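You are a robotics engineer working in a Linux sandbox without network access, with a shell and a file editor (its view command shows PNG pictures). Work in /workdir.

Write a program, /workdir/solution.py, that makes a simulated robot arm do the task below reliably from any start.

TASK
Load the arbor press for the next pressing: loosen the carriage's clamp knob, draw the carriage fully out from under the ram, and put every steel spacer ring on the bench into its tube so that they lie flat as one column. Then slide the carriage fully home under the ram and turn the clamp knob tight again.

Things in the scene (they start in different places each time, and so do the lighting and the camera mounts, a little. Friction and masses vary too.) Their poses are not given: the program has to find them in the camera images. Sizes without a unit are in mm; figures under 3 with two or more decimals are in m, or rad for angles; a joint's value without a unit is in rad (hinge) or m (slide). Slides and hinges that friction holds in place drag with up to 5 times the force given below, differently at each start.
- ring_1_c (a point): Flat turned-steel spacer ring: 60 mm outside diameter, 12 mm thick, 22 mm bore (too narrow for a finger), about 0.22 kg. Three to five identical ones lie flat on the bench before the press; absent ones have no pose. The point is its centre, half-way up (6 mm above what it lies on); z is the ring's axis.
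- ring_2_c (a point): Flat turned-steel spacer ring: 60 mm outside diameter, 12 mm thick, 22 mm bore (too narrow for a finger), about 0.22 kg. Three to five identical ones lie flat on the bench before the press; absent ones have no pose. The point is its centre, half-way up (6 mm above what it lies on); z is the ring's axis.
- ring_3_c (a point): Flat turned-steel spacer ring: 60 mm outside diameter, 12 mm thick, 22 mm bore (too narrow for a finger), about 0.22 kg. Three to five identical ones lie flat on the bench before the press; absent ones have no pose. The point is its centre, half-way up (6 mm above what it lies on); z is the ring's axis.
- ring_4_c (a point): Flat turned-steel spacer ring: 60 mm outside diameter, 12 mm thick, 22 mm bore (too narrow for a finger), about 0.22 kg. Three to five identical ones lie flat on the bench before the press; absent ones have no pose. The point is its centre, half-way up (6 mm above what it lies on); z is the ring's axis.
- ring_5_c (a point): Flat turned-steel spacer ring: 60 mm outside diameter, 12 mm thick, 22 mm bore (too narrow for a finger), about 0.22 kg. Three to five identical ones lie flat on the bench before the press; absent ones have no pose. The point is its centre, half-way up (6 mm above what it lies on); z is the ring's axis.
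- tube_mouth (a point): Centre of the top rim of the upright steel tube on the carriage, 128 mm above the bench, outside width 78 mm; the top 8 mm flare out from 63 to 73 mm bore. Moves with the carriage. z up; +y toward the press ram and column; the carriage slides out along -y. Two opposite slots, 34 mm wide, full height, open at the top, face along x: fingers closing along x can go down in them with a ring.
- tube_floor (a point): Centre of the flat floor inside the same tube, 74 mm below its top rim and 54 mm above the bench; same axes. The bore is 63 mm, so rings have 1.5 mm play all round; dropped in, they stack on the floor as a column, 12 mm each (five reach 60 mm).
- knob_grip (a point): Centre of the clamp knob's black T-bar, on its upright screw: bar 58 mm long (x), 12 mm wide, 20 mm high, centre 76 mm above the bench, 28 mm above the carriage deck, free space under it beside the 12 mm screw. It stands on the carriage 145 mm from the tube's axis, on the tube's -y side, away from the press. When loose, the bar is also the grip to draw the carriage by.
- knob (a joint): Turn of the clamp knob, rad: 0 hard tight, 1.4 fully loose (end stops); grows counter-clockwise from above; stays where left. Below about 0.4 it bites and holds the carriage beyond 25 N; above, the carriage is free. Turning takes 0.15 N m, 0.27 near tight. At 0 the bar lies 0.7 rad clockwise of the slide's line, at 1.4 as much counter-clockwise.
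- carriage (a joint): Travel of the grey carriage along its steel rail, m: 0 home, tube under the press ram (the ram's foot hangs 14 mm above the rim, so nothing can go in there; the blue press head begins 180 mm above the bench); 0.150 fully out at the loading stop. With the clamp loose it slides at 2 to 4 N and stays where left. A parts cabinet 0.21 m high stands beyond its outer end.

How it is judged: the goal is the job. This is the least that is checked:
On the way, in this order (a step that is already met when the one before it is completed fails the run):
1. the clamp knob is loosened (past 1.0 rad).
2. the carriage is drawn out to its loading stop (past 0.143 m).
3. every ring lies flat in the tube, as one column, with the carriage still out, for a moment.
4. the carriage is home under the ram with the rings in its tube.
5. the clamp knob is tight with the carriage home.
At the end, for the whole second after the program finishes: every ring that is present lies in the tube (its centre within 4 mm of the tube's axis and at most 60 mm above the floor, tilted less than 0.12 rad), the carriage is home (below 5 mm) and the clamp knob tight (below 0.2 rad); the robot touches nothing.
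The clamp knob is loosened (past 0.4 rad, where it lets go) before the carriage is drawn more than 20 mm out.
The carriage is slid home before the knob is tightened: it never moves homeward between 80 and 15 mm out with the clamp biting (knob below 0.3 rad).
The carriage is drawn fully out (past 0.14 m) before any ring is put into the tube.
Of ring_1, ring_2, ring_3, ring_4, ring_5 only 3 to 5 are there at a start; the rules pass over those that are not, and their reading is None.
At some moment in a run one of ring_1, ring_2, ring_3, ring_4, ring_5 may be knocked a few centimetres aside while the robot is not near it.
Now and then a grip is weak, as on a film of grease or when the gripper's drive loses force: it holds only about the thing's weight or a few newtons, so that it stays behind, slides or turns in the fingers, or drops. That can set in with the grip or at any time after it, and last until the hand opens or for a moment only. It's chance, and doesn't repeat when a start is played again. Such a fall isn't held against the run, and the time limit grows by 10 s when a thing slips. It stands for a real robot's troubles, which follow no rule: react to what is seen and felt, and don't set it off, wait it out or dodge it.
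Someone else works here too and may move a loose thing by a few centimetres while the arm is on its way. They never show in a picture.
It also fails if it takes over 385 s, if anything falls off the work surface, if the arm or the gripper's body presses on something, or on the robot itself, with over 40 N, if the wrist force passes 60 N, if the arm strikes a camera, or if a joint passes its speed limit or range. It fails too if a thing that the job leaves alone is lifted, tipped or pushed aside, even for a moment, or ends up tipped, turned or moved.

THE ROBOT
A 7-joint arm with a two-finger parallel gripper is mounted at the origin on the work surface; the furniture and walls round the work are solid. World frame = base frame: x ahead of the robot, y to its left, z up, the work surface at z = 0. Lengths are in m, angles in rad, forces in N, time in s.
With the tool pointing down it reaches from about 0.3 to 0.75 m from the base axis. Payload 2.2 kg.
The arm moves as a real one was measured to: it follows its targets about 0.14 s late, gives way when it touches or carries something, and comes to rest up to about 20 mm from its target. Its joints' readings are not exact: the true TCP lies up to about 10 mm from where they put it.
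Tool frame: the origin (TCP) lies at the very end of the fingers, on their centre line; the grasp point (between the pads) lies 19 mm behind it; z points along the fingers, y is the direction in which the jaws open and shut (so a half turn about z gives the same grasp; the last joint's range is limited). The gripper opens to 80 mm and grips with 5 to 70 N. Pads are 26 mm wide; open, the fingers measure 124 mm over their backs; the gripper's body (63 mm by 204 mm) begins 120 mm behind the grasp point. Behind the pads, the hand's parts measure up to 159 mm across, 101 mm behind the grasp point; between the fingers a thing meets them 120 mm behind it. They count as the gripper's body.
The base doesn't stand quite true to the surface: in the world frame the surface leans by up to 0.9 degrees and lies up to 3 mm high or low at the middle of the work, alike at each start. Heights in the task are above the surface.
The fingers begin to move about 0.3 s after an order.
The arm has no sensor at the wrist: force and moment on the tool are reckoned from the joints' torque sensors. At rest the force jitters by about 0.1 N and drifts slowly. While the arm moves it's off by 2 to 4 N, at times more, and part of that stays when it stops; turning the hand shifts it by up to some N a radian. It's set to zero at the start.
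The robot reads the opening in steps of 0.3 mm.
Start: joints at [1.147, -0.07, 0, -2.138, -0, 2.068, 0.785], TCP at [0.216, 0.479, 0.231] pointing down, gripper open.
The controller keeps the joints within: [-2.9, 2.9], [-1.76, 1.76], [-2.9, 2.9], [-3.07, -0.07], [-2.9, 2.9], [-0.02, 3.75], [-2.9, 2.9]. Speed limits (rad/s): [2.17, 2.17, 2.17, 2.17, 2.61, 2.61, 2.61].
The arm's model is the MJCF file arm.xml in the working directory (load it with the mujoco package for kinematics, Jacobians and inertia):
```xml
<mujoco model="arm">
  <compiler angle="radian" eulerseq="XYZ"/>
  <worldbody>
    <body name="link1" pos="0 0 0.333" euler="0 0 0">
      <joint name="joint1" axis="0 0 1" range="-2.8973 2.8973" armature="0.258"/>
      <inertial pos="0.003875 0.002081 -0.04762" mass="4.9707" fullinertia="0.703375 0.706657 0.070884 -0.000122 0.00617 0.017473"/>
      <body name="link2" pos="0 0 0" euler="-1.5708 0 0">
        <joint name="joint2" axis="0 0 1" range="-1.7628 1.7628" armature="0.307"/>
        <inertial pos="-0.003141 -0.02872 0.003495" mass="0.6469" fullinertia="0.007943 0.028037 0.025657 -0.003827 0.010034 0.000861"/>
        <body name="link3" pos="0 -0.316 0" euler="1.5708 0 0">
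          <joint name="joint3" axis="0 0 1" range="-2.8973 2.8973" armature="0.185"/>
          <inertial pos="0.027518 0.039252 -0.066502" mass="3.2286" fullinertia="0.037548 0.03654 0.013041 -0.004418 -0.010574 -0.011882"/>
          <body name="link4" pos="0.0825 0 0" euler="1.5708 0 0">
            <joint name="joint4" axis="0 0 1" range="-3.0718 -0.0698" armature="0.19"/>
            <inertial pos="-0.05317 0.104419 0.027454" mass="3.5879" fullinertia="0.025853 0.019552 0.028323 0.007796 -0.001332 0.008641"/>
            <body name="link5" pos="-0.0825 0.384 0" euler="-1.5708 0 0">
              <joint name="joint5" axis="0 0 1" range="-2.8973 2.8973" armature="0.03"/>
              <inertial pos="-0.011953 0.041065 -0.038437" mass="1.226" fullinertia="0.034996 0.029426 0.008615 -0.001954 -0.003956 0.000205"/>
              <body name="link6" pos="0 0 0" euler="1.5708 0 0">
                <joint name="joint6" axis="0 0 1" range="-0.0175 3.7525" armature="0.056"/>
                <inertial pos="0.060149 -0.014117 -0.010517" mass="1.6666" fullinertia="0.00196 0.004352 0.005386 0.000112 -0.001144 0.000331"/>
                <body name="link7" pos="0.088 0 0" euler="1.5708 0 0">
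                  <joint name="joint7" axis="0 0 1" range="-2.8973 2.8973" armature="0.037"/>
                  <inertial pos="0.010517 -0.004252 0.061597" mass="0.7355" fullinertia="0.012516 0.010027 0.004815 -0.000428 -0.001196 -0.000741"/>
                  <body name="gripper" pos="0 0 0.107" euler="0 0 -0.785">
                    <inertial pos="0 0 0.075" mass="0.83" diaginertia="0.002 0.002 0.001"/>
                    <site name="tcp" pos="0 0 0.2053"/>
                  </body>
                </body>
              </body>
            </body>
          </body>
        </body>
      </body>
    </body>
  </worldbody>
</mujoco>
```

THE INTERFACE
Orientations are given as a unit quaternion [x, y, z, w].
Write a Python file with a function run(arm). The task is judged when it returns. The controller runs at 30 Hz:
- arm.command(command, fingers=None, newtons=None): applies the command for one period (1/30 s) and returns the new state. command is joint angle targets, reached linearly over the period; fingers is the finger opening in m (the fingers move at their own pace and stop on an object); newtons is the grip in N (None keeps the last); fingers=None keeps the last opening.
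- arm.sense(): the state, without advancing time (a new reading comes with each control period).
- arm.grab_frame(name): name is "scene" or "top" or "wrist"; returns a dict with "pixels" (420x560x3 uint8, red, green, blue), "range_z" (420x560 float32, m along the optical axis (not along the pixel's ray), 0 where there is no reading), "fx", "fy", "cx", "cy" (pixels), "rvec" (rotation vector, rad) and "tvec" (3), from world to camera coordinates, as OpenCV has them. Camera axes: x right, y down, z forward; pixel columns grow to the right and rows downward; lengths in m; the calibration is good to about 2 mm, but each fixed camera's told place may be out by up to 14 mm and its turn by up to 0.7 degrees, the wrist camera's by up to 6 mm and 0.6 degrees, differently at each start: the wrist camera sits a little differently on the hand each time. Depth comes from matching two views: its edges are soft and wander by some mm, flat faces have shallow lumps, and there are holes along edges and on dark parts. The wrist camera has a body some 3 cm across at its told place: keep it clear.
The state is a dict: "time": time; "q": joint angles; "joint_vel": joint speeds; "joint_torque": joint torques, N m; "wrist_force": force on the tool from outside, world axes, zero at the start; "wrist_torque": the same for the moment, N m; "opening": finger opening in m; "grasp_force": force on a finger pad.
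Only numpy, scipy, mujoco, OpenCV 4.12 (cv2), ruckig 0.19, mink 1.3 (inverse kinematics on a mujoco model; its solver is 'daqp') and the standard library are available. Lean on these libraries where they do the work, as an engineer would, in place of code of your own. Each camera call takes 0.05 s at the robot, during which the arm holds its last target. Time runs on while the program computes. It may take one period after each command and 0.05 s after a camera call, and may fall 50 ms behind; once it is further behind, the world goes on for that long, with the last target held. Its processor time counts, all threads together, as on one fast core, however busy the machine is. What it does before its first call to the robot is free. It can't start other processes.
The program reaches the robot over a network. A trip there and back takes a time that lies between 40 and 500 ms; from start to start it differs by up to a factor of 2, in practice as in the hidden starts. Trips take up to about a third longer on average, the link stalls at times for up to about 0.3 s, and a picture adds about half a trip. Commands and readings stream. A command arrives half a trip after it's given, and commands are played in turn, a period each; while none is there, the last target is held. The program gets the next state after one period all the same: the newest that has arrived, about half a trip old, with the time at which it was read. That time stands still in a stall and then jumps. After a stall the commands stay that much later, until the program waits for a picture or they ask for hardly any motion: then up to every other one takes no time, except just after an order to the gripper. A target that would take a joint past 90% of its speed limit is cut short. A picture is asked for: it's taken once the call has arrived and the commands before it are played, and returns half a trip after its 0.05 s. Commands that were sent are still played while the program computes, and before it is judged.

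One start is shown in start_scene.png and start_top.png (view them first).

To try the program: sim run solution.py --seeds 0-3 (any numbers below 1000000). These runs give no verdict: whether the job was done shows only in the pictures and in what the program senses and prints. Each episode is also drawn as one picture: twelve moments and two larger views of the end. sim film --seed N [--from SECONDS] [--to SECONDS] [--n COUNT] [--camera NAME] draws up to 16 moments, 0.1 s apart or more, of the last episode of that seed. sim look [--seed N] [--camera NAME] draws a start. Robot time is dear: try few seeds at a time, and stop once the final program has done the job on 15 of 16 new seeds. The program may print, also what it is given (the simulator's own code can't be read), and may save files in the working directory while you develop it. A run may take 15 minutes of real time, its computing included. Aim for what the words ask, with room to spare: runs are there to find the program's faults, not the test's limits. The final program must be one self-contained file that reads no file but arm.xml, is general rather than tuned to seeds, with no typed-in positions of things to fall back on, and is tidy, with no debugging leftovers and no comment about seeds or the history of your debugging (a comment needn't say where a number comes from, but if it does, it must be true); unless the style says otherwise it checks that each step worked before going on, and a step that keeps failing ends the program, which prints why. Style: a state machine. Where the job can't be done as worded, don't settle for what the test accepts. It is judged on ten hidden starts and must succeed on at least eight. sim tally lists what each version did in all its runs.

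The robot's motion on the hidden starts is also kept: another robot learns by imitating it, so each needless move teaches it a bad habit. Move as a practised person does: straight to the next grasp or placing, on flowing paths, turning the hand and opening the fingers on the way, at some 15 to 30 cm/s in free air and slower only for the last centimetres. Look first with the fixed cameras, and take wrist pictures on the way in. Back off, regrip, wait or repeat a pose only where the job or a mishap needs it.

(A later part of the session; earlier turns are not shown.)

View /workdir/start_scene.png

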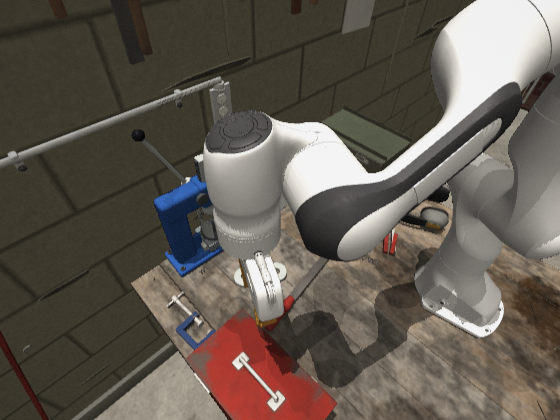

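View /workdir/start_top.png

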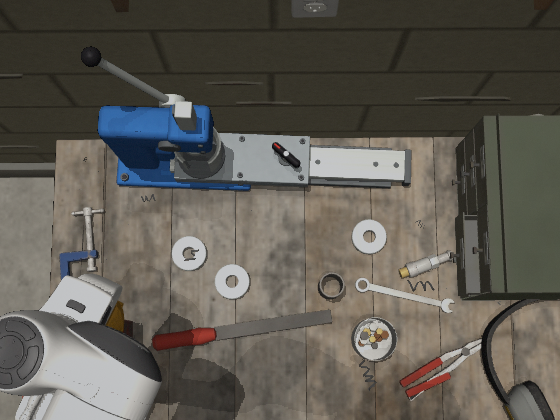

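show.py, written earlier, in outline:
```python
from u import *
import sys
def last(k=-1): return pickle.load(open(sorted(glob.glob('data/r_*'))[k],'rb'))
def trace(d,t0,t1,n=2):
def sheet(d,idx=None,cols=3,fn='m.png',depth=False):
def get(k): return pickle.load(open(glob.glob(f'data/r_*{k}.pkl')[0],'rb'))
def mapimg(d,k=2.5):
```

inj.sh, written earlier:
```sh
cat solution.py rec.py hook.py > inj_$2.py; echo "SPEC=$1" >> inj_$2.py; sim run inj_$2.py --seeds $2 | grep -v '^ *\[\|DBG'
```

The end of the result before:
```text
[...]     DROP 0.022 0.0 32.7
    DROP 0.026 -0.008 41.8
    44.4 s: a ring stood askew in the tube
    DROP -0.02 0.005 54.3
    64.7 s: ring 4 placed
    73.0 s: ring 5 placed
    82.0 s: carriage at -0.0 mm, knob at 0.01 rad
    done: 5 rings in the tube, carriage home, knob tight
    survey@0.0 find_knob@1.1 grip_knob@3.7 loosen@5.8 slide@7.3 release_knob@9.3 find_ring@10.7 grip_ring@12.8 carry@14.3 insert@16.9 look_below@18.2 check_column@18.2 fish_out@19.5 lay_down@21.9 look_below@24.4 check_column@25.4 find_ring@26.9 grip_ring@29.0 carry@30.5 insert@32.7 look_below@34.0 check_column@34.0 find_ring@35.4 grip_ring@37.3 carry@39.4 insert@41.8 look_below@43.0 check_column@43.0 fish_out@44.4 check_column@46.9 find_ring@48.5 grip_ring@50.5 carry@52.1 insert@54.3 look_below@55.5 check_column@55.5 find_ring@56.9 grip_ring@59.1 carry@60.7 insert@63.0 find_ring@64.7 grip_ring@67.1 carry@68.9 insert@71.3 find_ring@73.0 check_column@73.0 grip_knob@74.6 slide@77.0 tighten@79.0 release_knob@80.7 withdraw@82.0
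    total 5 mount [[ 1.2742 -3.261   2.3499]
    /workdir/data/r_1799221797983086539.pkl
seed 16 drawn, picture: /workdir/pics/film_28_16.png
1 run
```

```bash
cd /workdir; python -c "
from show import *
d=get('420386');trace(d,19.6,23.2,3);a=[x for x in d['fr'] if x[4] in('look_below','check_column')][:2]
d=get('086539');print();trace(d,21.3,24.4,3);print();trace(d,45,47,4);a+=[x for x in d['fr'] if x[4] in('look_below','check_column')][:7]
sheet(dict(fr=a),None,3)"
```

View /workdir/m.png

```text
19.67 [565.  226.8 139.8] 1.644 [565.8 226.1 158.7] 1.644 0.0 [-0.2  0.9  0.6] -0.08 78.9 0.0  
19.77 [565.  226.8 132.8] 1.644 [565.7 226.4 151.7] 1.645 0.0 [0.  0.2 0.4] -0.0 78.9 0.0  
19.84 [565.  226.8 125.8] 1.644 [565.6 226.6 146.3] 1.645 0.0 [-0.3  0.3 -0.2] -0.02 78.9 0.0  
19.96 [565.  226.8 118.8] 1.644 [562.8 226.3 140.4] 1.645 -0.002 [-3.6  0.2  4.2] -0.04 78.9 2.8  
20.02 [565.  226.8 114.1] 1.644 [560.9 226.3 137.9] 1.646 -0.003 [-3.4 -0.1  2.7] -0.01 78.9 2.0 0.0 
20.05 [565.  226.8 111.8] 1.644 [560.  226.2 136.1] 1.646 -0.003 [-3.4  0.5  2.2] -0.05 78.9 1.8  
20.15 [565.  226.8 107.2] 1.644 [558.  225.9 128. ] 1.646 -0.004 [-2.8  0.2 -0.9] -0.05 78.9 1.0  
20.24 [565.  226.8 106.8] 1.644 [558.1 225.9 118.4] 1.646 -0.004 [-2.2  0.6 -1.7] -0.09 78.9 0.9  
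20.31 [565.  226.8 106.8] 1.644 [558.7 226.2 111.5] 1.646 -0.003 [-1.3 -0.  -0.8] -0.06 78.9 0.0  
20.31 [565.  226.8 106.8] 1.644 [558.7 226.2 111.5] 1.646 -0.003 [-1.3 -0.  -0.8] -0.06 78.9 0.0  
20.57 [565.  226.8 106.8] 1.644 [561.2 227.2 104.7] 1.646 -0.002 [-4.4 -0.4  2.8] -0.02 78.3 2.0  
20.67 [565.  226.8 106.8] 1.644 [558.1 226.9 104.1] 1.647 -0.004 [-9.3 -0.2  7.2] -0.05 70.5 5.0  
20.71 [565.  226.8 106.8] 1.644 [556.2 226.8 104.1] 1.648 -0.006 [-9.4 -0.1  6.5] -0.07 66.8 5.2  lay_down
20.85 [565.  226.8 108. ] 1.644 [549.5 226.3 103.8] 1.65 -0.011 [-12.8   0.1   7.4] -0.12 52.7 6.8  
20.95 [565.  226.8 115.7] 1.644 [544.7 225.9 103.8] 1.651 -0.015 [-14.5   0.2   7.9] -0.14 42.7 7.7  
21.07 [565.  226.8 132.4] 1.644 [539.  225.4 104.1] 1.651 -0.018 [-15.    0.3   5.8] -0.14 30.9 7.9  
21.14 [565.  226.8 156.2] 1.644 [535.3 225.  105.3] 1.651 -0.021 [-14.    1.3  -3.2] -0.18 23.4 6.7  
21.25 [565.  226.8 180.6] 1.644 [530.2 224.1 109.6] 1.652 -0.025 [-13.4   0.9  -6.9] -0.13 12.8 7.3  
21.33 [564.9 226.8 199. ] 1.644 [529.5 223.3 118.6] 1.651 -0.025 [-11.3  -1.   -7.9] -0.08 10.0 38.6  
21.42 [563.2 226.9 208.1] 1.644 [528.1 221.8 128.7] 1.65 -0.027 [-13.3   0.1 -11.9] -0.24 9.7 39.0  
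21.53 [560.1 227.  210. ] 1.644 [531.4 222.8 153.7] 1.65 -0.026 [-9.  -0.9 -3.2] -0.06 9.7 39.8  
21.66 [559.2 227.  210.2] 1.644 [542.5 226.5 187.3] 1.649 -0.017 [-0.3  2.2 -2.5] -0.12 9.7 39.4  
21.73 [557.8 226.9 208. ] 1.644 [551.7 228.1 202.6] 1.647 -0.006 [ 2.4  1.6 -0.1] -0.03 9.7 39.3  
21.82 [552.7 226.3 199.6] 1.646 [555.  227.3 210.6] 1.645 0.006 [ 0.8  0.3 -1.3] 0.0 9.7 39.4  
21.97 [545.5 225.5 187.7] 1.647 [558.3 225.6 213. ] 1.642 0.014 [ 1.  -0.1 -2.1] -0.05 9.7 39.4  
22.05 [539.1 224.8 177.3] 1.649 [557.1 225.8 209.6] 1.643 0.014 [ 1.1  0.1 -1.3] -0.01 9.7 39.4  
22.16 [536.3 224.5 172.7] 1.649 [551.7 225.4 198.6] 1.646 0.004 [ 0.7 -0.4 -2.3] 0.03 9.7 39.4  
22.24 [536.1 224.5 172.3] 1.649 [545.9 224.9 187.6] 1.647 -0.007 [ 0.3  0.3 -3. ] 0.0 9.7 39.3 0.073 
22.36 [536.1 224.5 172.3] 1.649 [539.  224.1 175.1] 1.65 -0.02 [ 0.9 -2.9 -1.6] 0.09 9.7 39.4  
22.45 [536.1 224.5 172.3] 1.649 [538.6 222.6 174.1] 1.65 -0.025 [ 0.5 -0.2 -1.9] -0.02 9.7 39.4  
22.57 [536.1 224.5 172.3] 1.649 [538.2 222.6 174.6] 1.65 -0.025 [ 0.6  0.  -1.3] -0.01 9.7 39.4  
22.66 [536.1 224.5 172.3] 1.649 [537.9 222.6 174.1] 1.65 -0.025 [ 1.  -0.5  0.5] -0.0 9.7 39.4  
22.77 [536.1 224.5 172.3] 1.649 [537.9 222.6 174. ] 1.65 -0.025 [ 1.  -0.4  0.7] 0.01 9.7 39.4  
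22.87 [536.1 224.5 172.3] 1.649 [537.8 222.6 173.8] 1.65 -0.025 [0.6 0.3 0.4] -0.02 13.7 0.0  
22.92 [536.1 224.5 172.3] 1.649 [537.5 222.7 173.5] 1.65 -0.025 [1.  0.1 0.1] 0.0 18.1 0.1  
23.07 [536.1 224.5 172.3] 1.649 [537. 223. 173.] 1.651 -0.025 [ 0.8 -0.   0.1] 0.03 32.8 0.1  
23.15 [536.1 224.5 172.3] 1.649 [536.9 223.1 172.8] 1.651 -0.025 [0.9 0.  0. ] 0.02 41.2 0.2  

21.34 [555.8 231.1 106.1] 1.543 [548.6 230.7 120.3] 1.546 -0.005 [-0.9 -0.2  0.6] -0.02 78.9 0.4  
21.43 [555.8 231.1 106.1] 1.543 [550.3 231.4 112.8] 1.546 -0.003 [-0.  -0.6  0.5] -0.04 78.9 0.0  
21.54 [555.8 231.1 106.1] 1.543 [551.8 231.9 106.2] 1.546 -0.003 [-0.9 -0.8  1.6] -0.01 78.9 1.0  
21.63 [555.8 231.1 106.1] 1.543 [551.7 231.9 105.8] 1.546 -0.003 [-0.9 -0.5  2.3] -0.01 78.9 0.9  
21.74 [555.8 231.1 106.1] 1.543 [550.8 231.8 105.3] 1.546 -0.004 [-7.6  0.2  7.2] 0.02 74.9 4.7  
21.84 [555.8 231.1 106.1] 1.543 [546.4 232.  104.9] 1.549 -0.009 [-9.8 -0.6  7.7] 0.01 65.8 5.5  
21.94 [555.8 231.1 106.1] 1.543 [541.7 232.1 104.7] 1.551 -0.013 [-11.8  -0.2   8.7] 0.01 55.8 6.6  lay_down
22.04 [555.8 231.1 107.3] 1.543 [536.8 232.2 104.6] 1.552 -0.017 [-14.1   0.1   9.5] -0.05 45.9 7.6  
22.14 [555.8 231.1 115.1] 1.543 [532.  232.4 104.7] 1.553 -0.021 [-15.9   0.4  10.2] -0.08 35.9 8.5  
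22.23 [555.8 231.1 131.8] 1.543 [527.9 232.4 105. ] 1.554 -0.024 [-16.1   1.2   7.5] -0.1 27.8 8.4  
22.32 [555.8 231.1 155.5] 1.543 [523.1 232.2 106.9] 1.554 -0.028 [-14.9   1.9  -3.6] -0.11 17.8 7.3  
22.43 [555.8 231.1 179.9] 1.543 [519.6 231.3 112.6] 1.555 -0.032 [-12.4  -1.3  -7.1] -0.15 9.7 39.0  
22.53 [555.8 231.1 198.3] 1.543 [518.9 229.3 124.5] 1.552 -0.033 [-16.1  -0.7  -9.8] -0.23 9.7 39.3  
22.64 [555.2 230.5 205.8] 1.543 [518.9 229.  144.6] 1.551 -0.034 [-11.2  -0.6  -4.9] -0.25 9.7 39.7  
22.75 [554.7 229.9 207.4] 1.543 [525.6 231.  173.5] 1.55 -0.029 [-6.3  0.1 -1.5] 0.16 9.7 40.4  
22.82 [554.  229.9 206.5] 1.543 [535.2 233.  191.4] 1.547 -0.018 [ 2.   1.5 -1.4] 0.03 9.7 39.6  
22.94 [549.7 229.9 200.4] 1.544 [547.5 230.8 206.8] 1.544 -0.003 [ 0.7  0.4 -1.2] 0.01 9.7 39.6  
23.03 [541.9 230.  189.4] 1.546 [549.7 227.3 208.8] 1.542 -0.001 [ 0.1 -0.3 -2. ] 0.06 9.7 39.6  
23.12 [533.5 230.1 177.5] 1.548 [550.2 226.8 207.6] 1.541 0.0 [ 0.4 -0.2 -0.9] 0.02 9.7 39.6  
23.19 [526.1 230.2 167.3] 1.549 [549.1 227.8 203.9] 1.543 0.0 [ 1.1  0.5 -0.4] 0.07 9.7 39.6  
23.33 [522.9 230.2 162.7] 1.55 [540.2 229.2 187.8] 1.546 -0.011 [ 2.3 -0.5 -2.3] 0.19 9.7 39.6  
23.44 [522.6 230.2 162.3] 1.55 [531.5 229.6 174.2] 1.549 -0.022 [ 4.  -3.9 -0.4] 0.19 9.4 39.7 0.073 
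23.54 [522.6 230.2 162.3] 1.55 [532.4 227.2 168.9] 1.549 -0.032 [ 4.6 -2.1  1.2] 0.08 9.4 39.9  
23.64 [522.6 230.2 162.3] 1.55 [532.6 227.3 168.8] 1.549 -0.03 [ 4.3 -1.8 -0.1] 0.1 9.4 39.9  
23.73 [522.6 230.2 162.3] 1.55 [532.5 227.3 168.8] 1.549 -0.03 [ 4.7 -2.3  1.6] 0.11 9.4 39.9  
23.82 [522.6 230.2 162.3] 1.55 [532.4 227.3 168.6] 1.549 -0.03 [ 4.8 -2.5  2.4] 0.1 9.4 39.9  
23.95 [522.6 230.2 162.3] 1.55 [532.5 227.3 168.4] 1.549 -0.029 [ 5.3 -2.5  2.5] 0.11 9.4 39.9  
24.03 [522.6 230.2 162.3] 1.55 [531.9 227.2 167.8] 1.55 -0.03 [ 2.7 -1.2  1.4] 0.12 13.1 0.0  
24.13 [522.6 230.2 162.3] 1.55 [528.4 227.7 164.9] 1.552 -0.033 [ 1.6 -1.7  1.3] 0.02 21.8 0.0  
24.23 [522.6 230.2 162.3] 1.55 [525.6 228.6 162.7] 1.553 -0.035 [ 1.6 -1.3  1.3] 0.05 31.8 0.0  
24.27 [522.6 230.2 162.3] 1.55 [525.  228.8 162.4] 1.554 -0.035 [ 1.7 -1.4  1.3] 0.04 35.3 0.0  

45.00 [555.  201.6 167.1] 1.543 [553.9 160.7 167.3] 1.543 0.078 [ 0.5  0.4 -0.6] 0.08 73.0 0.0  
45.12 [555.5 222.5 167. ] 1.543 [553.9 161.1 167.4] 1.543 0.078 [ 0.4 -0.6 -0.7] 0.08 73.0 0.0  
45.26 [555.8 230.8 165.8] 1.543 [554.3 170.3 167.4] 1.544 0.069 [ 0.9 -1.8 -0.7] 0.07 73.0 0.0  
45.39 [555.8 231.2 157.6] 1.543 [555.2 192.1 167. ] 1.544 0.043 [ 0.9 -0.9  0.4] 0.01 77.7 0.0  
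45.52 [555.8 231.2 148.3] 1.543 [555.8 216.2 166.5] 1.544 0.016 [ 0.2 -0.3  0.8] -0.1 78.9 0.0  
45.64 [555.8 231.2 138.9] 1.543 [556.1 229.2 166.3] 1.544 0.002 [1.3 0.9 0.7] 0.06 78.9 0.0  
45.77 [555.8 231.2 129.6] 1.543 [555.7 231.8 162.6] 1.544 -0.001 [1.  0.3 1.4] 0.15 78.9 0.0  
45.92 [555.8 231.2 120.3] 1.543 [555.9 231.7 152.8] 1.544 -0.001 [0.4 0.3 0.6] 0.07 78.9 0.0  
46.02 [555.8 231.2 113.3] 1.543 [555.8 231.7 145.9] 1.544 -0.001 [-0.2 -0.4  1.8] -0.05 78.9 0.7 0.0 
46.05 [555.8 231.2 111. ] 1.543 [555.6 231.7 143.8] 1.544 -0.001 [-1.8 -0.3  5.3] -0.07 78.9 2.9  
46.17 [555.8 231.2 106. ] 1.543 [552.  231.5 138.7] 1.545 -0.004 [-3.3  0.   3.7] -0.04 78.9 2.2  
46.32 [555.8 231.2 105.9] 1.543 [550.2 231.6 129. ] 1.545 -0.004 [-0.7  0.1  0.9] -0.03 78.9 0.0  
46.42 [555.8 231.2 105.9] 1.543 [552.6 232.3 120.2] 1.545 -0.001 [ 0.2 -0.1  0.4] -0.01 78.9 0.0  
46.59 [555.2 231.3 108.6] 1.543 [554.5 232.9 106.8] 1.545 -0.001 [ 0.1  0.2 -0.3] 0.02 78.9 0.0  
46.69 [553.  231.9 118.5] 1.545 [554.8 233.  105.1] 1.545 -0.001 [0.3 0.4 0.5] 0.06 78.9 0.0  
46.86 [552.  232.1 123.2] 1.545 [554.9 233.1 105.1] 1.545 -0.001 [0.1 0.4 1. ] 0.06 69.9 0.0  
46.89 [552.  232.1 123.2] 1.545 [554.9 233.1 105.1] 1.545 -0.001 [0.2 0.5 0.9] 0.05 66.5 0.0 0.073 check_column
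46.98 [552.  232.1 124.4] 1.545 [555.  233.1 105.4] 1.545 -0.0 [0.3 0.6 0.2] 0.08 58.3 0.0
```

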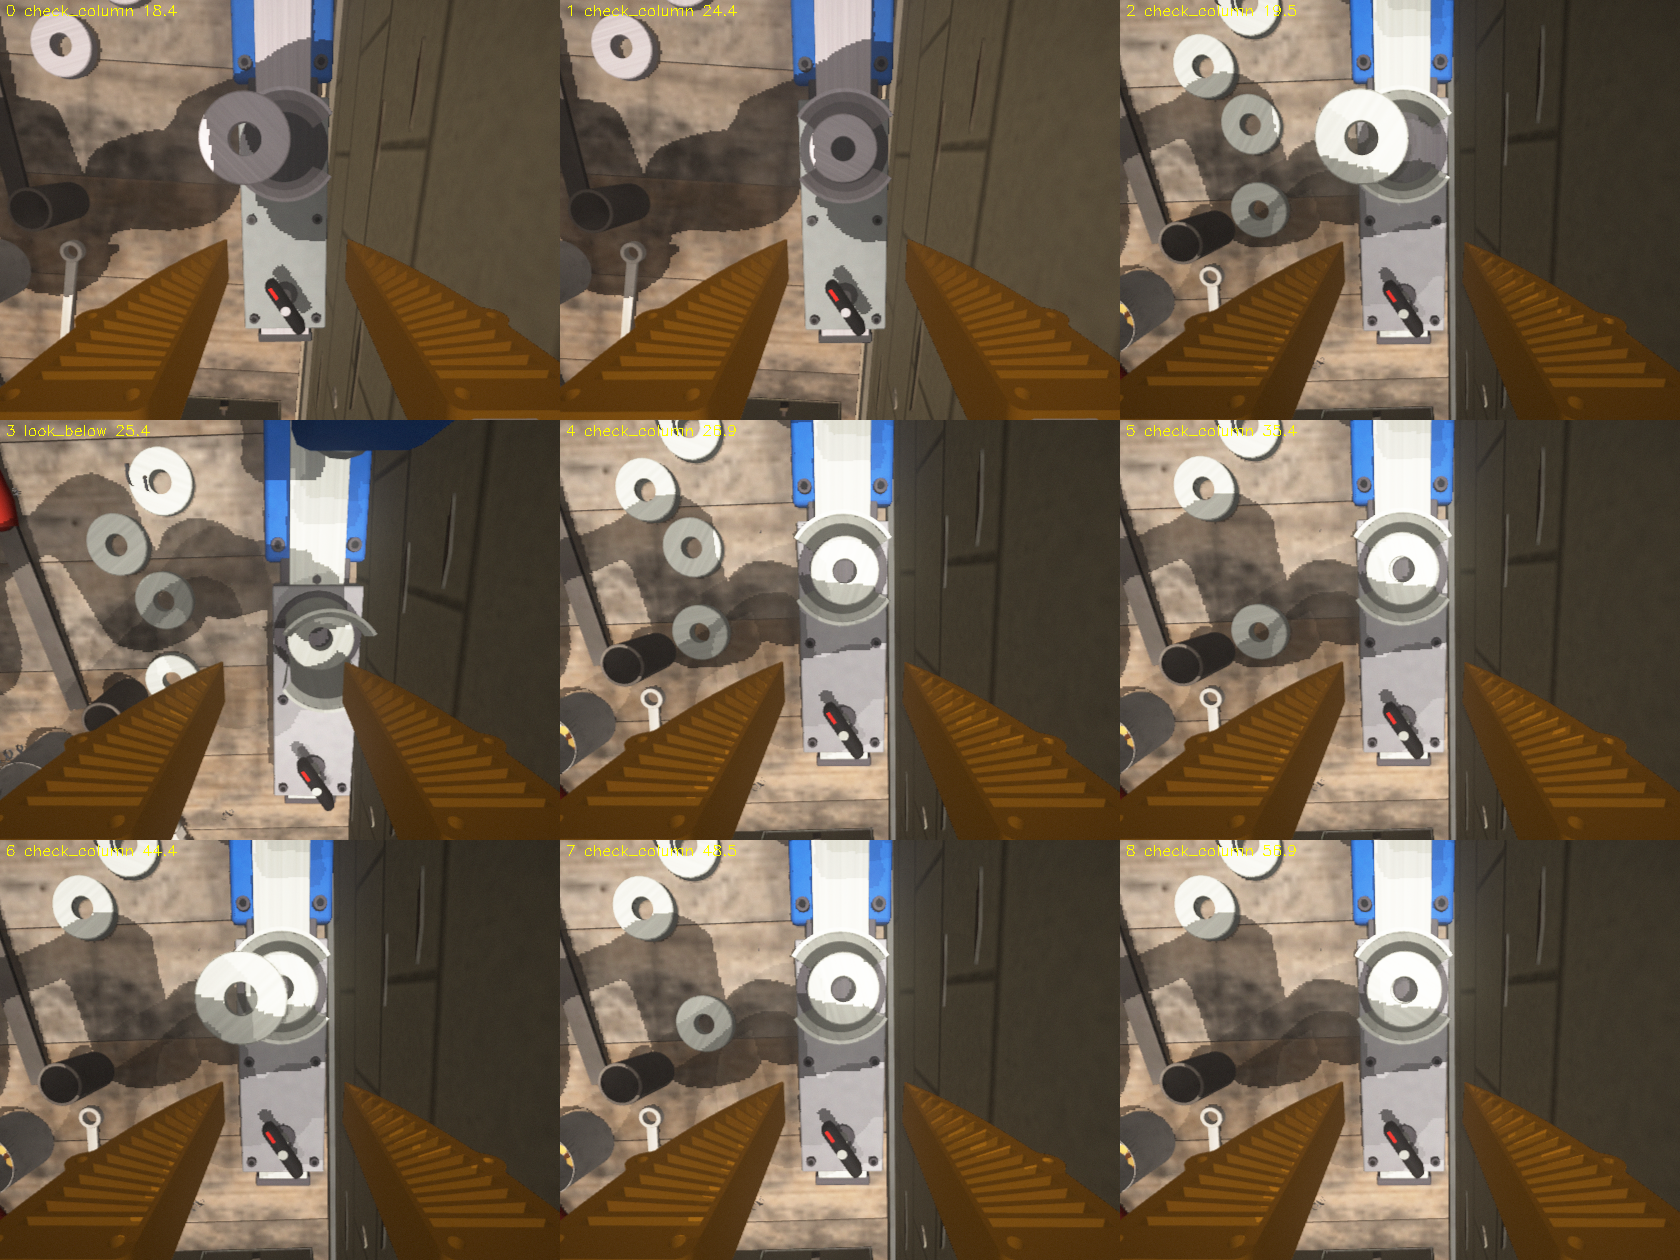

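```bash
cd /workdir && wc -l *_*.py solution.py && cat e_task.py
```

```bash
cd /workdir && cat a_head.py b_vision.py
```

```bash
cd /workdir && cat c_motion.py d_room.py; cat inj.sh; cat rec.py
```

```text
    56 a_head.py
   368 b_vision.py
   178 c_motion.py
    75 d_room.py
   656 e_task.py
  1312 inj_10.py
  1343 inj_11.py
  1343 inj_12.py
  1343 inj_13.py
  1375 inj_14.py
  1357 inj_15.py
  1375 inj_16.py
  1333 solution.py
 12114 total
# ---------------------------------------------------------------------------- the job

KNOB_LEAN = 0.17      # the hand leans away from the press head while it works the knob
KNOB_LOOSE = 1.27
KNOB_OPENING, KNOB_GRIP = 0.044, 70
RING_OPENINGS, RING_GRIP = (0.073, 0.067), 40
RING_HELD = 0.045          # the fingers flex: on a ring they read up to 8 mm less than its diameter
TIP_BELOW_CENTRE = 0.004   # how far the fingertips reach past the middle of a ring
TOPPLING_LEAN = 0.45       # an upright ring is put down leaning, so that it falls flat
FLAT, UPRIGHT = 0.997, 0.35  # bounds on the upward part of a ring's axis
TRIES = 5


class Job:
    """The state machine. Each state does one step, checks it, and returns the next state."""

    def __init__(self, arm):
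        self.robot = Robot(arm)
        self.map = HeightMap()
        self.mount_errors = []
        self.view = None
        self.overview = None       # the top picture, until it is lined up with the wrist camera
        self.top_offset = None     # from the top camera's frame to the wrist camera's
        self.knob = None
        self.rest = None           # where the hand that holds the knob would be free of strain
        self.free_force = None     # the force reading before the knob was gripped
        self.drags = []            # the force it took to keep the carriage sliding
        self.home = None           # the knob's place with the carriage home
        self.heading = None        # of the slide, toward the press
        self.tube = None           # centre of the tube's mouth
        self.rings = []            # rings known to lie outside the tube
        self.total = self.loaded = 0
        self.target = None         # the ring being fetched
        self.in_hand = None        # its centre relative to the TCP
        self.last_held = None      # where the hand was when it last felt the ring
        self.search_spots = None   # where a missing ring is still to be looked for
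        self.tube_in_doubt = False
        self.closing = False       # the tube is full: the carriage is to go home
        self.mishaps = Counter()

    def run(self):
        state = self.survey
        while state:
            state = state()

    def again(self, why, state):
        """Note a mishap and go on with the given state, unless it keeps happening."""
        self.mishaps[why] += 1
        if self.mishaps[why] >= TRIES:
            raise Failure(f"{why} ({TRIES} times)")
        print(f"{self.robot.state['time']:.1f} s: {why}")
        return state

    # ---- what is known

    @property
    def along(self):
        """Unit vector up the slide toward the press, on the slightly leaning bench."""
        return unit(self.heading) + UP * (self.view.bench[:2] @ unit(self.heading)[:2])

    @property
    def inward(self):
        """Unit vector across the slide, toward the robot's side of the bench."""
        return unit(self.heading + np.pi / 2)

    @property
    def travel(self):
        return (self.home - self.knob.top) @ unit(self.heading)

    @property
    def knob_turn(self):
        return wrap(self.knob.heading - self.heading, np.pi) + KNOB_IN_LINE

    def above_bench(self, point, height):
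        return np.array([point[0], point[1], self.view.bench_z(point) + height])

    def beside_tube(self, across, along, height):
        return self.above_bench(self.tube + across * self.inward + along * self.along, height)

    def look(self, holding=False):
        """Take a wrist picture. With an empty hand, update the map and return the rings seen."""
        robot = self.robot
        frame = robot.picture("wrist")
        bench = self.view.bench if self.view else None
        if not holding and robot.opening > 0.07 and len(self.mount_errors) < 3:
            error = wrist_mount_error(View(frame, bench=bench), *robot.tool_frame(), robot.opening)
            if error is not None:
                self.mount_errors.append(error)
        view = self.view = View(frame, np.median(self.mount_errors or [np.zeros(3)], axis=0), bench)
        if holding:
            return []
        found = [ring for ring in rings_close_up(view) if not self.in_tube(ring)]
        self.note_rings(found)
        if self.loaded + len(self.rings) < self.total and self.tube is not None:
            standing = [ring for ring in rings_on_edge(view) if abs((ring.centre - self.tube) @ self.inward) > 0.044]
            self.note_rings(standing)
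            found += standing
        for ring in found:
            self.map.erase(ring.centre, RING_RADIUS + 0.005, self.top_of(ring) + 0.008)
        self.map.note(*view.surface(self.rings))
        return found

    def in_tube(self, ring):
        return self.tube is not None and flat_distance(ring.centre, self.tube) < 0.025

    def note_rings(self, found):
        """Add the rings just found; drop the remembered ones they replace or whose place is bare."""
        def stale(ring):
            face = ring.centre + ring.normal * RING_THICK / 2 + 0.02 * CIRCLE[:, :2] @ plane_axes(ring.normal)
            bare = np.mean(self.view.beyond(face[None]) > 0.008) > (0.4 if ring.normal[2] > 0.9 else 0.8)
            return bare or any(np.linalg.norm(ring.centre - new.centre) < 0.045 for new in found)

        self.rings = found + [ring for ring in self.rings if not stale(ring)]

    def sight_knob(self):
        knob = knob_close_up(self.view, self.knob.top)
        if knob:
            self.knob = knob
            if self.overview:
                self.line_up_overview()
            self.tube = knob.top + KNOB_TO_TUBE * self.along + (TUBE_RIM - BAR_TOP) * UP
        return knob is not None

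    def line_up_overview(self):
        """With the knob's first close-up, bring what the top camera saw into the wrist camera's frame."""
        top, knob, rings, start = self.overview
        self.overview, self.home = None, self.knob.top
        self.heading = slide_heading(self.view, self.knob, self.heading)
        self.top_offset = self.knob.top - knob.top
        points, heights = top.surface()
        standing = (heights > 0.025) & (heights < 0.4)  # lower is noise, higher hangs above the hand's way
        points, heights = points[standing], heights[standing]
        share = np.clip(points[:, :2] @ start[:2] / (start[:2] @ start[:2]), 0, 1)
        not_robot = flat_distance(points, share[:, None] * start[:2]) > 0.16
        self.map.note(points[not_robot] + self.top_offset, heights[not_robot], overview=True)
        self.add_distant_rings(rings)
        for ring in self.rings:
            self.map.erase(ring.centre, RING_RADIUS + 0.01, 2 * RING_THICK)
        self.map.note(*self.view.surface(self.rings))

    def add_distant_rings(self, rings):
        for ring in rings:
            centre = self.above_bench(ring.centre + self.top_offset, RING_THICK / 2)
            if all(flat_distance(centre, known.centre) > 0.05 for known in self.rings):
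                self.rings.append(ring._replace(centre=centre))

    # ---- choosing grasps and paths

    def obstacles(self, without=None):
        """The height map with the tube, the knob and the rings (but for one) drawn in."""
        discs = [(ring.centre, RING_RADIUS, self.top_of(ring)) for ring in self.rings if ring is not without]
        if self.tube is not None:
            discs += [(self.tube, TUBE_RADIUS, TUBE_RIM), (self.knob.top, BAR_LENGTH / 2, BAR_TOP)]
        return self.map.with_discs(*discs)

    def top_of(self, ring):
        """Height above the bench of a ring's highest point."""
        reach = RING_RADIUS * np.linalg.norm(ring.normal[:2]) + RING_THICK / 2 * abs(ring.normal[2])
        return ring.centre[2] + reach - self.view.bench_z(ring.centre)

    def placed(self, outline, poses):
        """The outline's points at each pose, with z as height above the bench."""
        angles = np.c_[poses[:, 3], np.full(len(poses), np.pi), poses[:, 4]]
        points = poses[:, None, :3] + outline @ Rotation.from_euler("ZXY", angles).inv().as_matrix()
        points[..., 2] -= self.view.bench_z(points)
        return points

    def grasp_for(self, ring):
        """(cost, pose, opening) of the grasp that turns the hand least and still has room."""
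        yaws = self.heading + np.arange(-16, 17) * 0.1
        roll = ring.normal[0] * np.sin(yaws) - ring.normal[1] * np.cos(yaws)
        pitch = -np.arcsin(ring.normal[0] * np.cos(yaws) + ring.normal[1] * np.sin(yaws))
        tilts = np.clip(pitch, -0.45, 0.45) * (UPRIGHT < ring.normal[2] < FLAT)
        poses = np.array([pose_at(ring.centre, yaw, tilt) for yaw, tilt in zip(yaws, tilts)])
        poses[:, :3] += [TIP_BELOW_CENTRE * tool_axes(pose)[:, 2] for pose in poses]
        room = self.obstacles(without=ring)
        effort = (0.45 * abs(yaws - self.heading) + 0.55 * abs(yaws - self.robot.pose[3])
                  + 5 * abs(roll) * (ring.normal[2] < FLAT))
        hand = self.placed(np.r_[HAND_OUTLINE, HAND_OUTLINE - 0.035 * UP, HAND_OUTLINE - 0.07 * UP], poses)
        for margin, cost in ((0.018, 0.6), (0.01, 2), (0.002, 20)):
            effort += cost * (room.headroom(hand, margin) < 0.005)
        options = []
        for rank, opening in enumerate(RING_OPENINGS):
            fingers = self.placed(finger_outline(opening), poses)
            costs = effort + 0.7 * rank
            for margin, cost in ((0.006, 0.5), (0.004, 1), (0.002, 2), (0, 8)):
                costs += cost * (room.headroom(fingers, margin) < -0.003)
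            options.append((costs.min(), poses[costs.argmin()], opening))
        return min(options, key=lambda option: option[0])

    def over(self, grasp, distance, coming_from=None):
        """The pose that far back from a grasp, raised until the fingers are above things there and on the way."""
        pose = shifted(grasp, -distance * tool_axes(grasp)[:, 2])
        poses = np.linspace(pose, pose if coming_from is None else coming_from, 8)
        poses[:, 2] = pose[2]
        gap = self.obstacles().headroom(self.placed(finger_outline(RING_OPENINGS[0]), poses), 0.008).min()
        return shifted(pose, UP * np.clip(0.012 - gap, 0, 0.1))

    def route(self, goal, spare=0.0, carrying=False):
        """Poses along the most direct clear way to the goal, first rising out from among things."""
        start, room = self.robot.pose, self.obstacles()
        tips = finger_outline(0.076)
        tips = np.r_[tips, RING_OUTLINE] if carrying else tips
        sunk = -room.headroom(self.placed(tips[tips[:, 2] > -0.005], start[None]), 0.02)[0]
        if flat_distance(start, goal) < 0.006:
            sunk = goal[2] - start[2] - 0.024 - spare
        lifted = shifted(start, UP * np.clip(sunk + 0.024 + spare, 0, 0.2))
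        low, high = sorted((lifted, goal), key=lambda pose: pose[2])
        span = max(flat_distance(low, high), 1e-3)

        def between(share, z):
            return np.r_[high[:2] + share * (low[:2] - high[:2]), z, high[3:] + share * (low[3:] - high[3:])]

        shoulder = between(min(0.1 / span, 1), high[2])
        ways = [[], [shoulder], [between(1, high[2])]]
        past_press = (high - low)[:3] @ self.along * self.along
        for share, wide in ((0.6, 0), (0.9, 0), (0.9, 0.03)):
            ways.append([shifted(between(1, high[2]), share * past_press + wide * self.inward)])
        ways.append([shifted(end, UP * (high[2] + 0.04 - end[2])) for end in (lifted, goal)])
        best = None
        for way in ways:
            poses = plan(start, [Leg(lifted, blend=0.022)] + [Leg(pose) for pose in way + [goal]])
            under_way = poses[flat_distance(poses, start) > 0.006][::2]
            if not len(under_way):
                return poses
            hand = self.placed(HAND_OUTLINE, under_way)
            gap = min(room.headroom(self.placed(tips, under_way), 0.006).min() - spare,
                      room.headroom(hand, 0.01).min())
            if gap > 0.004:
                return poses
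            if (best is None or gap > best[0]) and room.headroom(hand, 0).min() > 0:
                best = gap, poses
        if best is None:
            raise Failure("there is no clear way for the hand")
        return best[1]

    def bump(self, newtons):
        """A test that comes true when the force on the tool has changed by so much, beyond a brush."""
        before, changes = self.robot.force, deque([0.0] * 3, 3)

        def bumped():
            changes.append(np.linalg.norm(self.robot.force - before))
            return min(changes) > newtons or changes[-1] > 2 * newtons

        return bumped

    def ease_off(self):
        """After a bump, take the target back to where the hand is."""
        self.robot.move(Leg(self.robot.actual(), 0.15))

    def go(self, goal):
        """Travel with an empty hand; False if it met something."""
        arrived = self.robot.follow(self.route(goal), stop=self.bump(16))
        if not arrived:
            self.ease_off()
            self.robot.move(Leg(shifted(self.robot.pose, 0.03 * UP), 0.1))
        return arrived

    def close_on(self, least, most):
        """Wait for the closing fingers to stop; True if they stop between the two openings."""
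        robot = self.robot
        robot.wait(2.0, until=lambda: robot.state["grasp_force"] > 1 or robot.opening < least)
        robot.wait(0.2, until=self.grip_is_firm)
        return least < robot.opening < most

    def grip_is_firm(self):
        return self.robot.state["grasp_force"] > 20

    # ---- states: the carriage and its knob

    def survey(self):
        """Find the press, the knob and the rings with the top camera."""
        top = View(self.robot.picture("top"))
        rings = rings_from_afar(top)
        self.knob, self.heading = press_from_afar(top)
        self.overview = top, self.knob, rings, self.robot.pose
        self.total = len(rings)
        self.look()
        return self.find_knob

    def knob_pose(self, tip_height):
        yaw = self.heading + self.knob_turn - KNOB_IN_LINE
        return pose_at(self.knob.top + (tip_height - BAR_TOP) * UP, yaw, KNOB_LEAN)

    def find_knob(self):
        """Go over the knob and see it from close by."""
        robot = self.robot
        hover = shifted(self.knob_pose(0.16), -0.012 * unit(self.heading))
        if self.overview:
            arrived = robot.move(Leg(hover), stop=self.bump(16))
        else:
            arrived = self.go(hover)
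        self.look()
        if not self.mount_errors:
            return self.again("the wrist camera does not show the fingertips", self.find_knob)
        if not arrived or not self.sight_knob():
            return self.again("the knob was not found", self.find_knob)
        return self.grip_knob

    def grip_knob(self):
        """Come down astride the bar and close on it."""
        robot = self.robot
< truncated lines 317-373 >
...art, way * (distance - 0.005)), 0.15, 0.02),
                      Leg(shifted(start, way * (distance + 0.028)), 0.04), stop=finished):
            robot.wait(0.6, until=finished)
        reached = moved()
        robot.load[:3] = 0
        self.rest = shifted(start, way * reached)
        self.knob = self.knob._replace(top=self.knob.top + way * min(reached, distance))
        if not felt or reached > distance + 0.006 or self.lost_bar():
            self.rest = robot.actual()
            return self.again("the carriage was not felt at its stop", self.release_knob)
        return self.tighten if self.closing else self.release_knob

    def tighten(self):
        """Turn the knob against its tight stop."""
        robot = self.robot
        centre = robot.pose if self.rest is None else self.rest
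        held = robot.move(Leg(self.turned_to(centre, 0.0), 0.24, 0.01),
                          Leg(self.turned_to(centre, -0.08), 0.06), stop=self.lost_bar)
        tight = held and robot.wait(1.0, until=lambda: self.hand_turn() < 0.06)
        self.rest = self.turned_to(centre, self.hand_turn())
        if not tight:
            return self.again("the knob did not turn tight", self.release_knob)
        return self.release_knob

    def release_knob(self):
        """Let go of the bar, and see where the knob and the carriage were left."""
        robot = self.robot
        robot.fingers(0.06)
        if self.rest is not None:
            robot.move(Leg(self.rest))
        self.rest = None
        robot.wait(1.5, until=lambda: robot.opening > 0.02)
        robot.touching = False
        self.look()
        if not self.sight_knob():
            return self.again("the knob was not in the hand's view", self.find_knob)
        print(f"{robot.state['time']:.1f} s: carriage at {self.travel * 1000:.1f} mm, knob at {self.knob_turn:.2f} rad")
        if self.closing:
            if self.travel < 0.003 and self.knob_turn < 0.12:
                return self.withdraw
            return self.again("the carriage was not left home and clamped", self.grip_knob)
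        if self.travel < STROKE - 0.004:
            return self.again("the carriage was not left fully out", self.grip_knob)
        self.mishaps.clear()
        return self.find_ring

    def withdraw(self):
        """Lift the hand clear of the knob and the press."""
        up = shifted(self.robot.pose, 0.05 * UP)
        self.robot.move(Leg(up, blend=0.02), Leg(shifted(up, 0.04 * (UP - unit(self.heading)))))
        self.robot.wait(0.2)
        print(f"done: {self.loaded} rings in the tube, carriage home, knob tight")

    # ---- states: the rings

    def find_ring(self):
        """Go over the handiest ring and see it from close by."""
        robot = self.robot
        if self.travel < STROKE - 0.005:
            return self.again("the carriage has left its loading stop", self.find_knob)
        if not self.rings:
            return self.search if self.loaded < self.total else self.check_column
        choices = [(self.grasp_for(ring), ring) for ring in self.rings]
        (_, grasp, _), ring = min(choices, key=lambda choice: (
            choice[0][0] + 8 * flat_distance(choice[1].centre, robot.pose) - 50 * self.top_of(choice[1])))
        robot.fingers(RING_OPENINGS[0])
        if not self.go(self.over(grasp, 0.07)):
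            return self.again("the hand bumped on its way to a ring", self.find_ring)
        self.forget(ring)
        self.target = min(self.look(), key=lambda new: np.linalg.norm(new.centre - ring.centre), default=None)
        if self.target is None or flat_distance(self.target.centre, ring.centre) > 0.075:
            return self.again("a ring was not where it had been seen", self.find_ring)
        if flat_distance(self.target.centre, ring.centre) > 0.02 and self.target.seen < 0.9:
            return self.again("a ring has moved and a finger hides its surroundings", self.find_ring)
        return self.grip_ring

    def forget(self, ring):
        self.rings = [other for other in self.rings if other is not ring]

    def grip_ring(self):
        """Come down round the ring, close on it, and draw it away from whatever it lies against."""
        robot, ring = self.robot, self.target
        cost, grasp, opening = self.grasp_for(ring)
        if cost > 16:
            return self.again("there is no room to grip a ring", self.find_ring)
        back = -tool_axes(grasp)[:, 2]
        height = (robot.pose - grasp)[:3] @ back
        legs = [Leg(shifted(grasp, back * 0.04), 0.2)]
        if np.linalg.norm((robot.pose - shifted(grasp, back * height)) * POSE_SCALE) > 0.005:
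            lined_up = self.over(grasp, 0.04, robot.pose)
            rise = max(lined_up[2] - robot.pose[2], 0)
            legs = [Leg(shifted(robot.pose, rise * UP), 0.2, 0.005), Leg(lined_up, 0.24, 0.008)]
        robot.fingers(opening, RING_GRIP)
        arrived = robot.move(*legs, Leg(shifted(grasp, back * 0.012), 0.2), Leg(grasp, 0.06),
                             stop=self.bump(8), finish=(0.0, RING_GRIP))
        robot.touching = True
        closed = arrived and self.close_on(RING_HELD, 2 * RING_RADIUS + 0.003)
        if not closed or robot.actual()[2] > grasp[2] + 0.005 or not self.grip_is_firm():
            self.ease_off()
            self.let_go(opening)
            return self.again("the grip on a ring was not good", self.find_ring)
        robot.touching = False
        self.forget(ring)
        self.total, self.search_spots = max(self.total, self.loaded + 1), None
        out = self.obstacles().way_out(ring.centre, RING_RADIUS + 0.004, self.top_of(ring) + 0.008)
        if out.any():
            robot.move(Leg(shifted(robot.pose, out + 0.003 * UP), 0.1))
        if ring.normal @ back < 0.97:
            lean = TOPPLING_LEAN if ring.normal[2] < UPRIGHT else 0.0
            return self.again("a ring stood too steeply to be gripped square", partial(self.lay_down, lean))
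        return self.carry

    def let_go(self, opening=RING_OPENINGS[0]):
        robot = self.robot
        robot.load[:] = 0
        robot.fingers(opening)
        before = robot.opening
        if not robot.wait(1.5, until=lambda: robot.opening > min(max(before, RING_HELD) + 0.001, 0.062)):
            raise Failure("the fingers do not open")
        robot.touching = False

    def lost_ring(self):
        return self.robot.opening < RING_HELD

    def carry(self):
        """Bring the ring over the tube's mouth, and see there how the two stand to each other."""
        robot = self.robot
        robot.load[:3] = RING_WEIGHT * UP
        start = self.last_held = robot.pose
        bumped = self.bump(14)

        def trouble():
            if robot.state["grasp_force"] > 1:
                self.last_held = robot.actual()
            slack_at_lift = not self.grip_is_firm() and robot.actual()[2] < start[2] + 0.01
            return slack_at_lift or self.lost_ring() or bumped()

        hover = pose_at(self.tube + 0.022 * UP, self.heading)
        arrived = robot.follow(self.route(hover, 0.01, carrying=True), stop=trouble)
        if arrived:
            self.look(holding=True)
        elif not self.grip_is_firm():
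            robot.wait(0.4, until=self.lost_ring)
        if self.lost_ring():
            return self.again("a ring slipped out of the fingers", self.look_below)
        if not arrived:
            self.ease_off()
            return self.again("a ring could not be carried safely", self.lay_down)
        mouth = tube_close_up(self.view, self.tube)
        if mouth is None or flat_distance(mouth, self.tube) > 0.005:
            self.tube_in_doubt = True
            return self.again("the tube was not under the ring", self.lay_down)
        self.tube = (self.tube + mouth) / 2
        tcp = robot.actual()[:3]
        held = next((ring for ring in rings_close_up(self.view, tcp) if flat_distance(ring.centre, tcp) < 0.004), None)
        if held is None or held.normal[2] < 0.97:
            return self.again("a ring sat askew in the fingers", self.lay_down)
        self.in_hand = held.centre - tcp
        return self.insert

    def insert(self):
        """Lower the ring down the tube onto the column and let go."""
        robot = self.robot
        hover = robot.pose
        mouth = pose_at(self.tube - self.in_hand, self.heading)
        seat = shifted(mouth, (TUBE_FLOOR + (self.loaded + 0.5) * RING_THICK - TUBE_RIM) * UP)
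        bumped = self.bump(10)
        robot.touching = True
        if robot.move(Leg(shifted(mouth, 0.012 * UP), 0.08), Leg(shifted(mouth, -0.004 * UP), 0.07),
                      Leg(shifted(seat, -0.001 * UP), 0.12), stop=lambda: self.lost_ring() or bumped()):
            robot.wait(1.2, until=lambda: robot.actual()[2] < seat[2] + 0.004 or self.lost_ring())
        if self.lost_ring():
            self.let_go()
            return self.again("a ring slipped out of the fingers", self.check_column)
        if robot.actual()[2] > seat[2] + 0.004:
            robot.move(Leg(hover, 0.12))
            robot.touching = False
            self.tube_in_doubt = self.mishaps["a ring did not go down the tube"] > 0
            return self.again("a ring did not go down the tube", self.lay_down if self.tube_in_doubt else self.carry)
        self.let_go()
        self.loaded += 1
        self.mishaps.clear()
        print(f"{robot.state['time']:.1f} s: ring {self.loaded} placed")
        return self.find_ring

    def check_column(self):
        """Look into the tube from over the deck: count the rings, and see the knob."""
        robot = self.robot
        robot.fingers(RING_OPENINGS[0])
        if not self.go(pose_at(self.tube + 0.035 * UP - 0.07 * self.along, self.heading, 0.08)):
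            return self.again("the hand bumped on its way to look into the tube", self.check_column)
        self.look()
        if not self.sight_knob():
            return self.again("the knob was not seen from over the deck", self.find_knob)
        self.tube_in_doubt = False
        count = column_close_up(self.view, self.tube)
        if count is None:
            return self.again("a ring stood askew in the tube", self.fish_out)
        if count > self.loaded:
            self.mishaps.clear()
        self.loaded = count
        if self.rings or count < self.total or self.travel < STROKE - 0.005:
            return self.find_ring
        self.closing = True
        self.mishaps.clear()
        return self.grip_knob

    # ---- states: after a mishap with a ring

    def look_below(self):
        """Open the hand and look down on the place where it last had the ring."""
        robot = self.robot
        robot.load[:] = 0
        robot.fingers(RING_OPENINGS[0])
        place = self.last_held
        if flat_distance(place, self.tube) < 0.03:
            return self.check_column
        self.tube_in_doubt |= flat_distance(place, self.tube) < 0.07
        lookout = pose_at([*place[:2], max(robot.pose[2], min(place[2] + 0.07, self.tube[2] + 0.03))], place[3])
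        robot.move(Leg(lookout))
        robot.wait(1.5, until=lambda: robot.opening > 0.045)
        below = [ring for ring in self.look() if flat_distance(ring.centre, place) < 0.03 and ring.seen > 0.8]
        if self.tube_in_doubt:
            return self.check_column
        if below and robot.pose[2] < below[0].centre[2] + 0.11:
            self.target = below[0]
            return self.grip_ring
        return self.find_ring

    def search(self):
        """A ring is unaccounted for: look from above, in the tube, then over the bench spot by spot."""
        robot = self.robot
        self.add_distant_rings(rings_from_afar(View(robot.picture("top"))))
        if self.rings:
            return self.find_ring
        if self.search_spots is None:
            self.search_spots = [
                pose_at(self.beside_tube(across, along, 0.175), self.heading + turn)
                for across, along, turn in ((0.09, -0.02, 0), (0.15, 0.1, 0.6), (0.26, 0.1, 0), (0.24, -0.05, 0),
                                            (0.14, -0.13, -0.6), (0.03, -0.13, 0))]
            return self.check_column
        if not self.search_spots:
            raise Failure(f"{self.total - self.loaded} of the {self.total} rings cannot be found")
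        self.go(self.search_spots.pop(0))
        self.look()
        return self.find_ring

    def lay_down(self, lean=0.0):
        """Put the held ring on a clear spot of the bench, loosely gripped so that it swings flat."""
        robot = self.robot
        spots = np.array([pose_at(self.beside_tube(across, along, 0.002), self.heading)
                          for across in np.arange(0.11, 0.21, 0.015) for along in np.arange(-0.12, 0.1, 0.02)])
        reach = np.r_[finger_outline(RING_OPENINGS[0]), HAND_OUTLINE, RING_RADIUS * CIRCLE, 0.5 * RING_RADIUS * CIRCLE]
        room, reach = self.obstacles(), self.placed(reach, spots)
        blocked = sum(room.headroom(reach, margin) < -0.004 for margin in (0.002, 0.008, 0.016, 0.026))
        if blocked.min() == 4:
            raise Failure("there is no clear spot to put a ring down on")
        spot = spots[np.argmin(blocked + flat_distance(spots, robot.pose))]
        spot[4] = lean
        robot.load[:3] = RING_WEIGHT * UP
        bumped = self.bump(16)
        if robot.follow(self.route(shifted(spot, 0.08 * UP), 0.035, carrying=True), stop=bumped):
            robot.fingers(0.0, 12)
            robot.touching = True
            robot.move(Leg(shifted(spot, 0.035 * UP), 0.15), Leg(shifted(spot, 0.004 * UP), 0.05), stop=self.bump(9))
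            robot.wait(0.2)
        self.ease_off()
        self.let_go()
        self.last_held = robot.pose
        return self.look_below

    def fish_out(self):
        """Take a ring that stands askew in the tube, through the slots."""
        robot, view = self.robot, self.view
        inside = view.valid & (flat_distance(view.points, self.tube) < 0.028)
        top = np.percentile(view.points[inside, 2], 97) if inside.any() else self.tube[2]
        column = self.tube[2] + TUBE_FLOOR + self.loaded * RING_THICK - TUBE_RIM
        low = np.percentile(view.points[inside, 2], 15) if inside.any() else column
        centre = max((top + max(low, column)) / 2, top - RING_RADIUS) - RING_THICK / 2
        grasp = pose_at([*self.tube[:2], max(centre - 0.005, column + 0.003)], self.heading)
        over = pose_at([*self.tube[:2], max(top, self.tube[2]) + 0.02], self.heading)
        robot.fingers(0.079, RING_GRIP)
        robot.touching = True
        arrived = robot.move(Leg(over, 0.2, 0.008), Leg(grasp, 0.07), stop=self.bump(9), finish=(0.0, RING_GRIP))
        if not (arrived and self.close_on(RING_THICK - 0.005, 0.07)):
            self.ease_off()
            self.let_go()
            return self.check_column
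        self.tube_in_doubt = True
        return partial(self.lay_down, TOPPLING_LEAN)


def run(arm):
    cv2.setNumThreads(1)
    try:
        Job(arm).run()
    except Failure as why:
        print(f"stopped: {why}")
```

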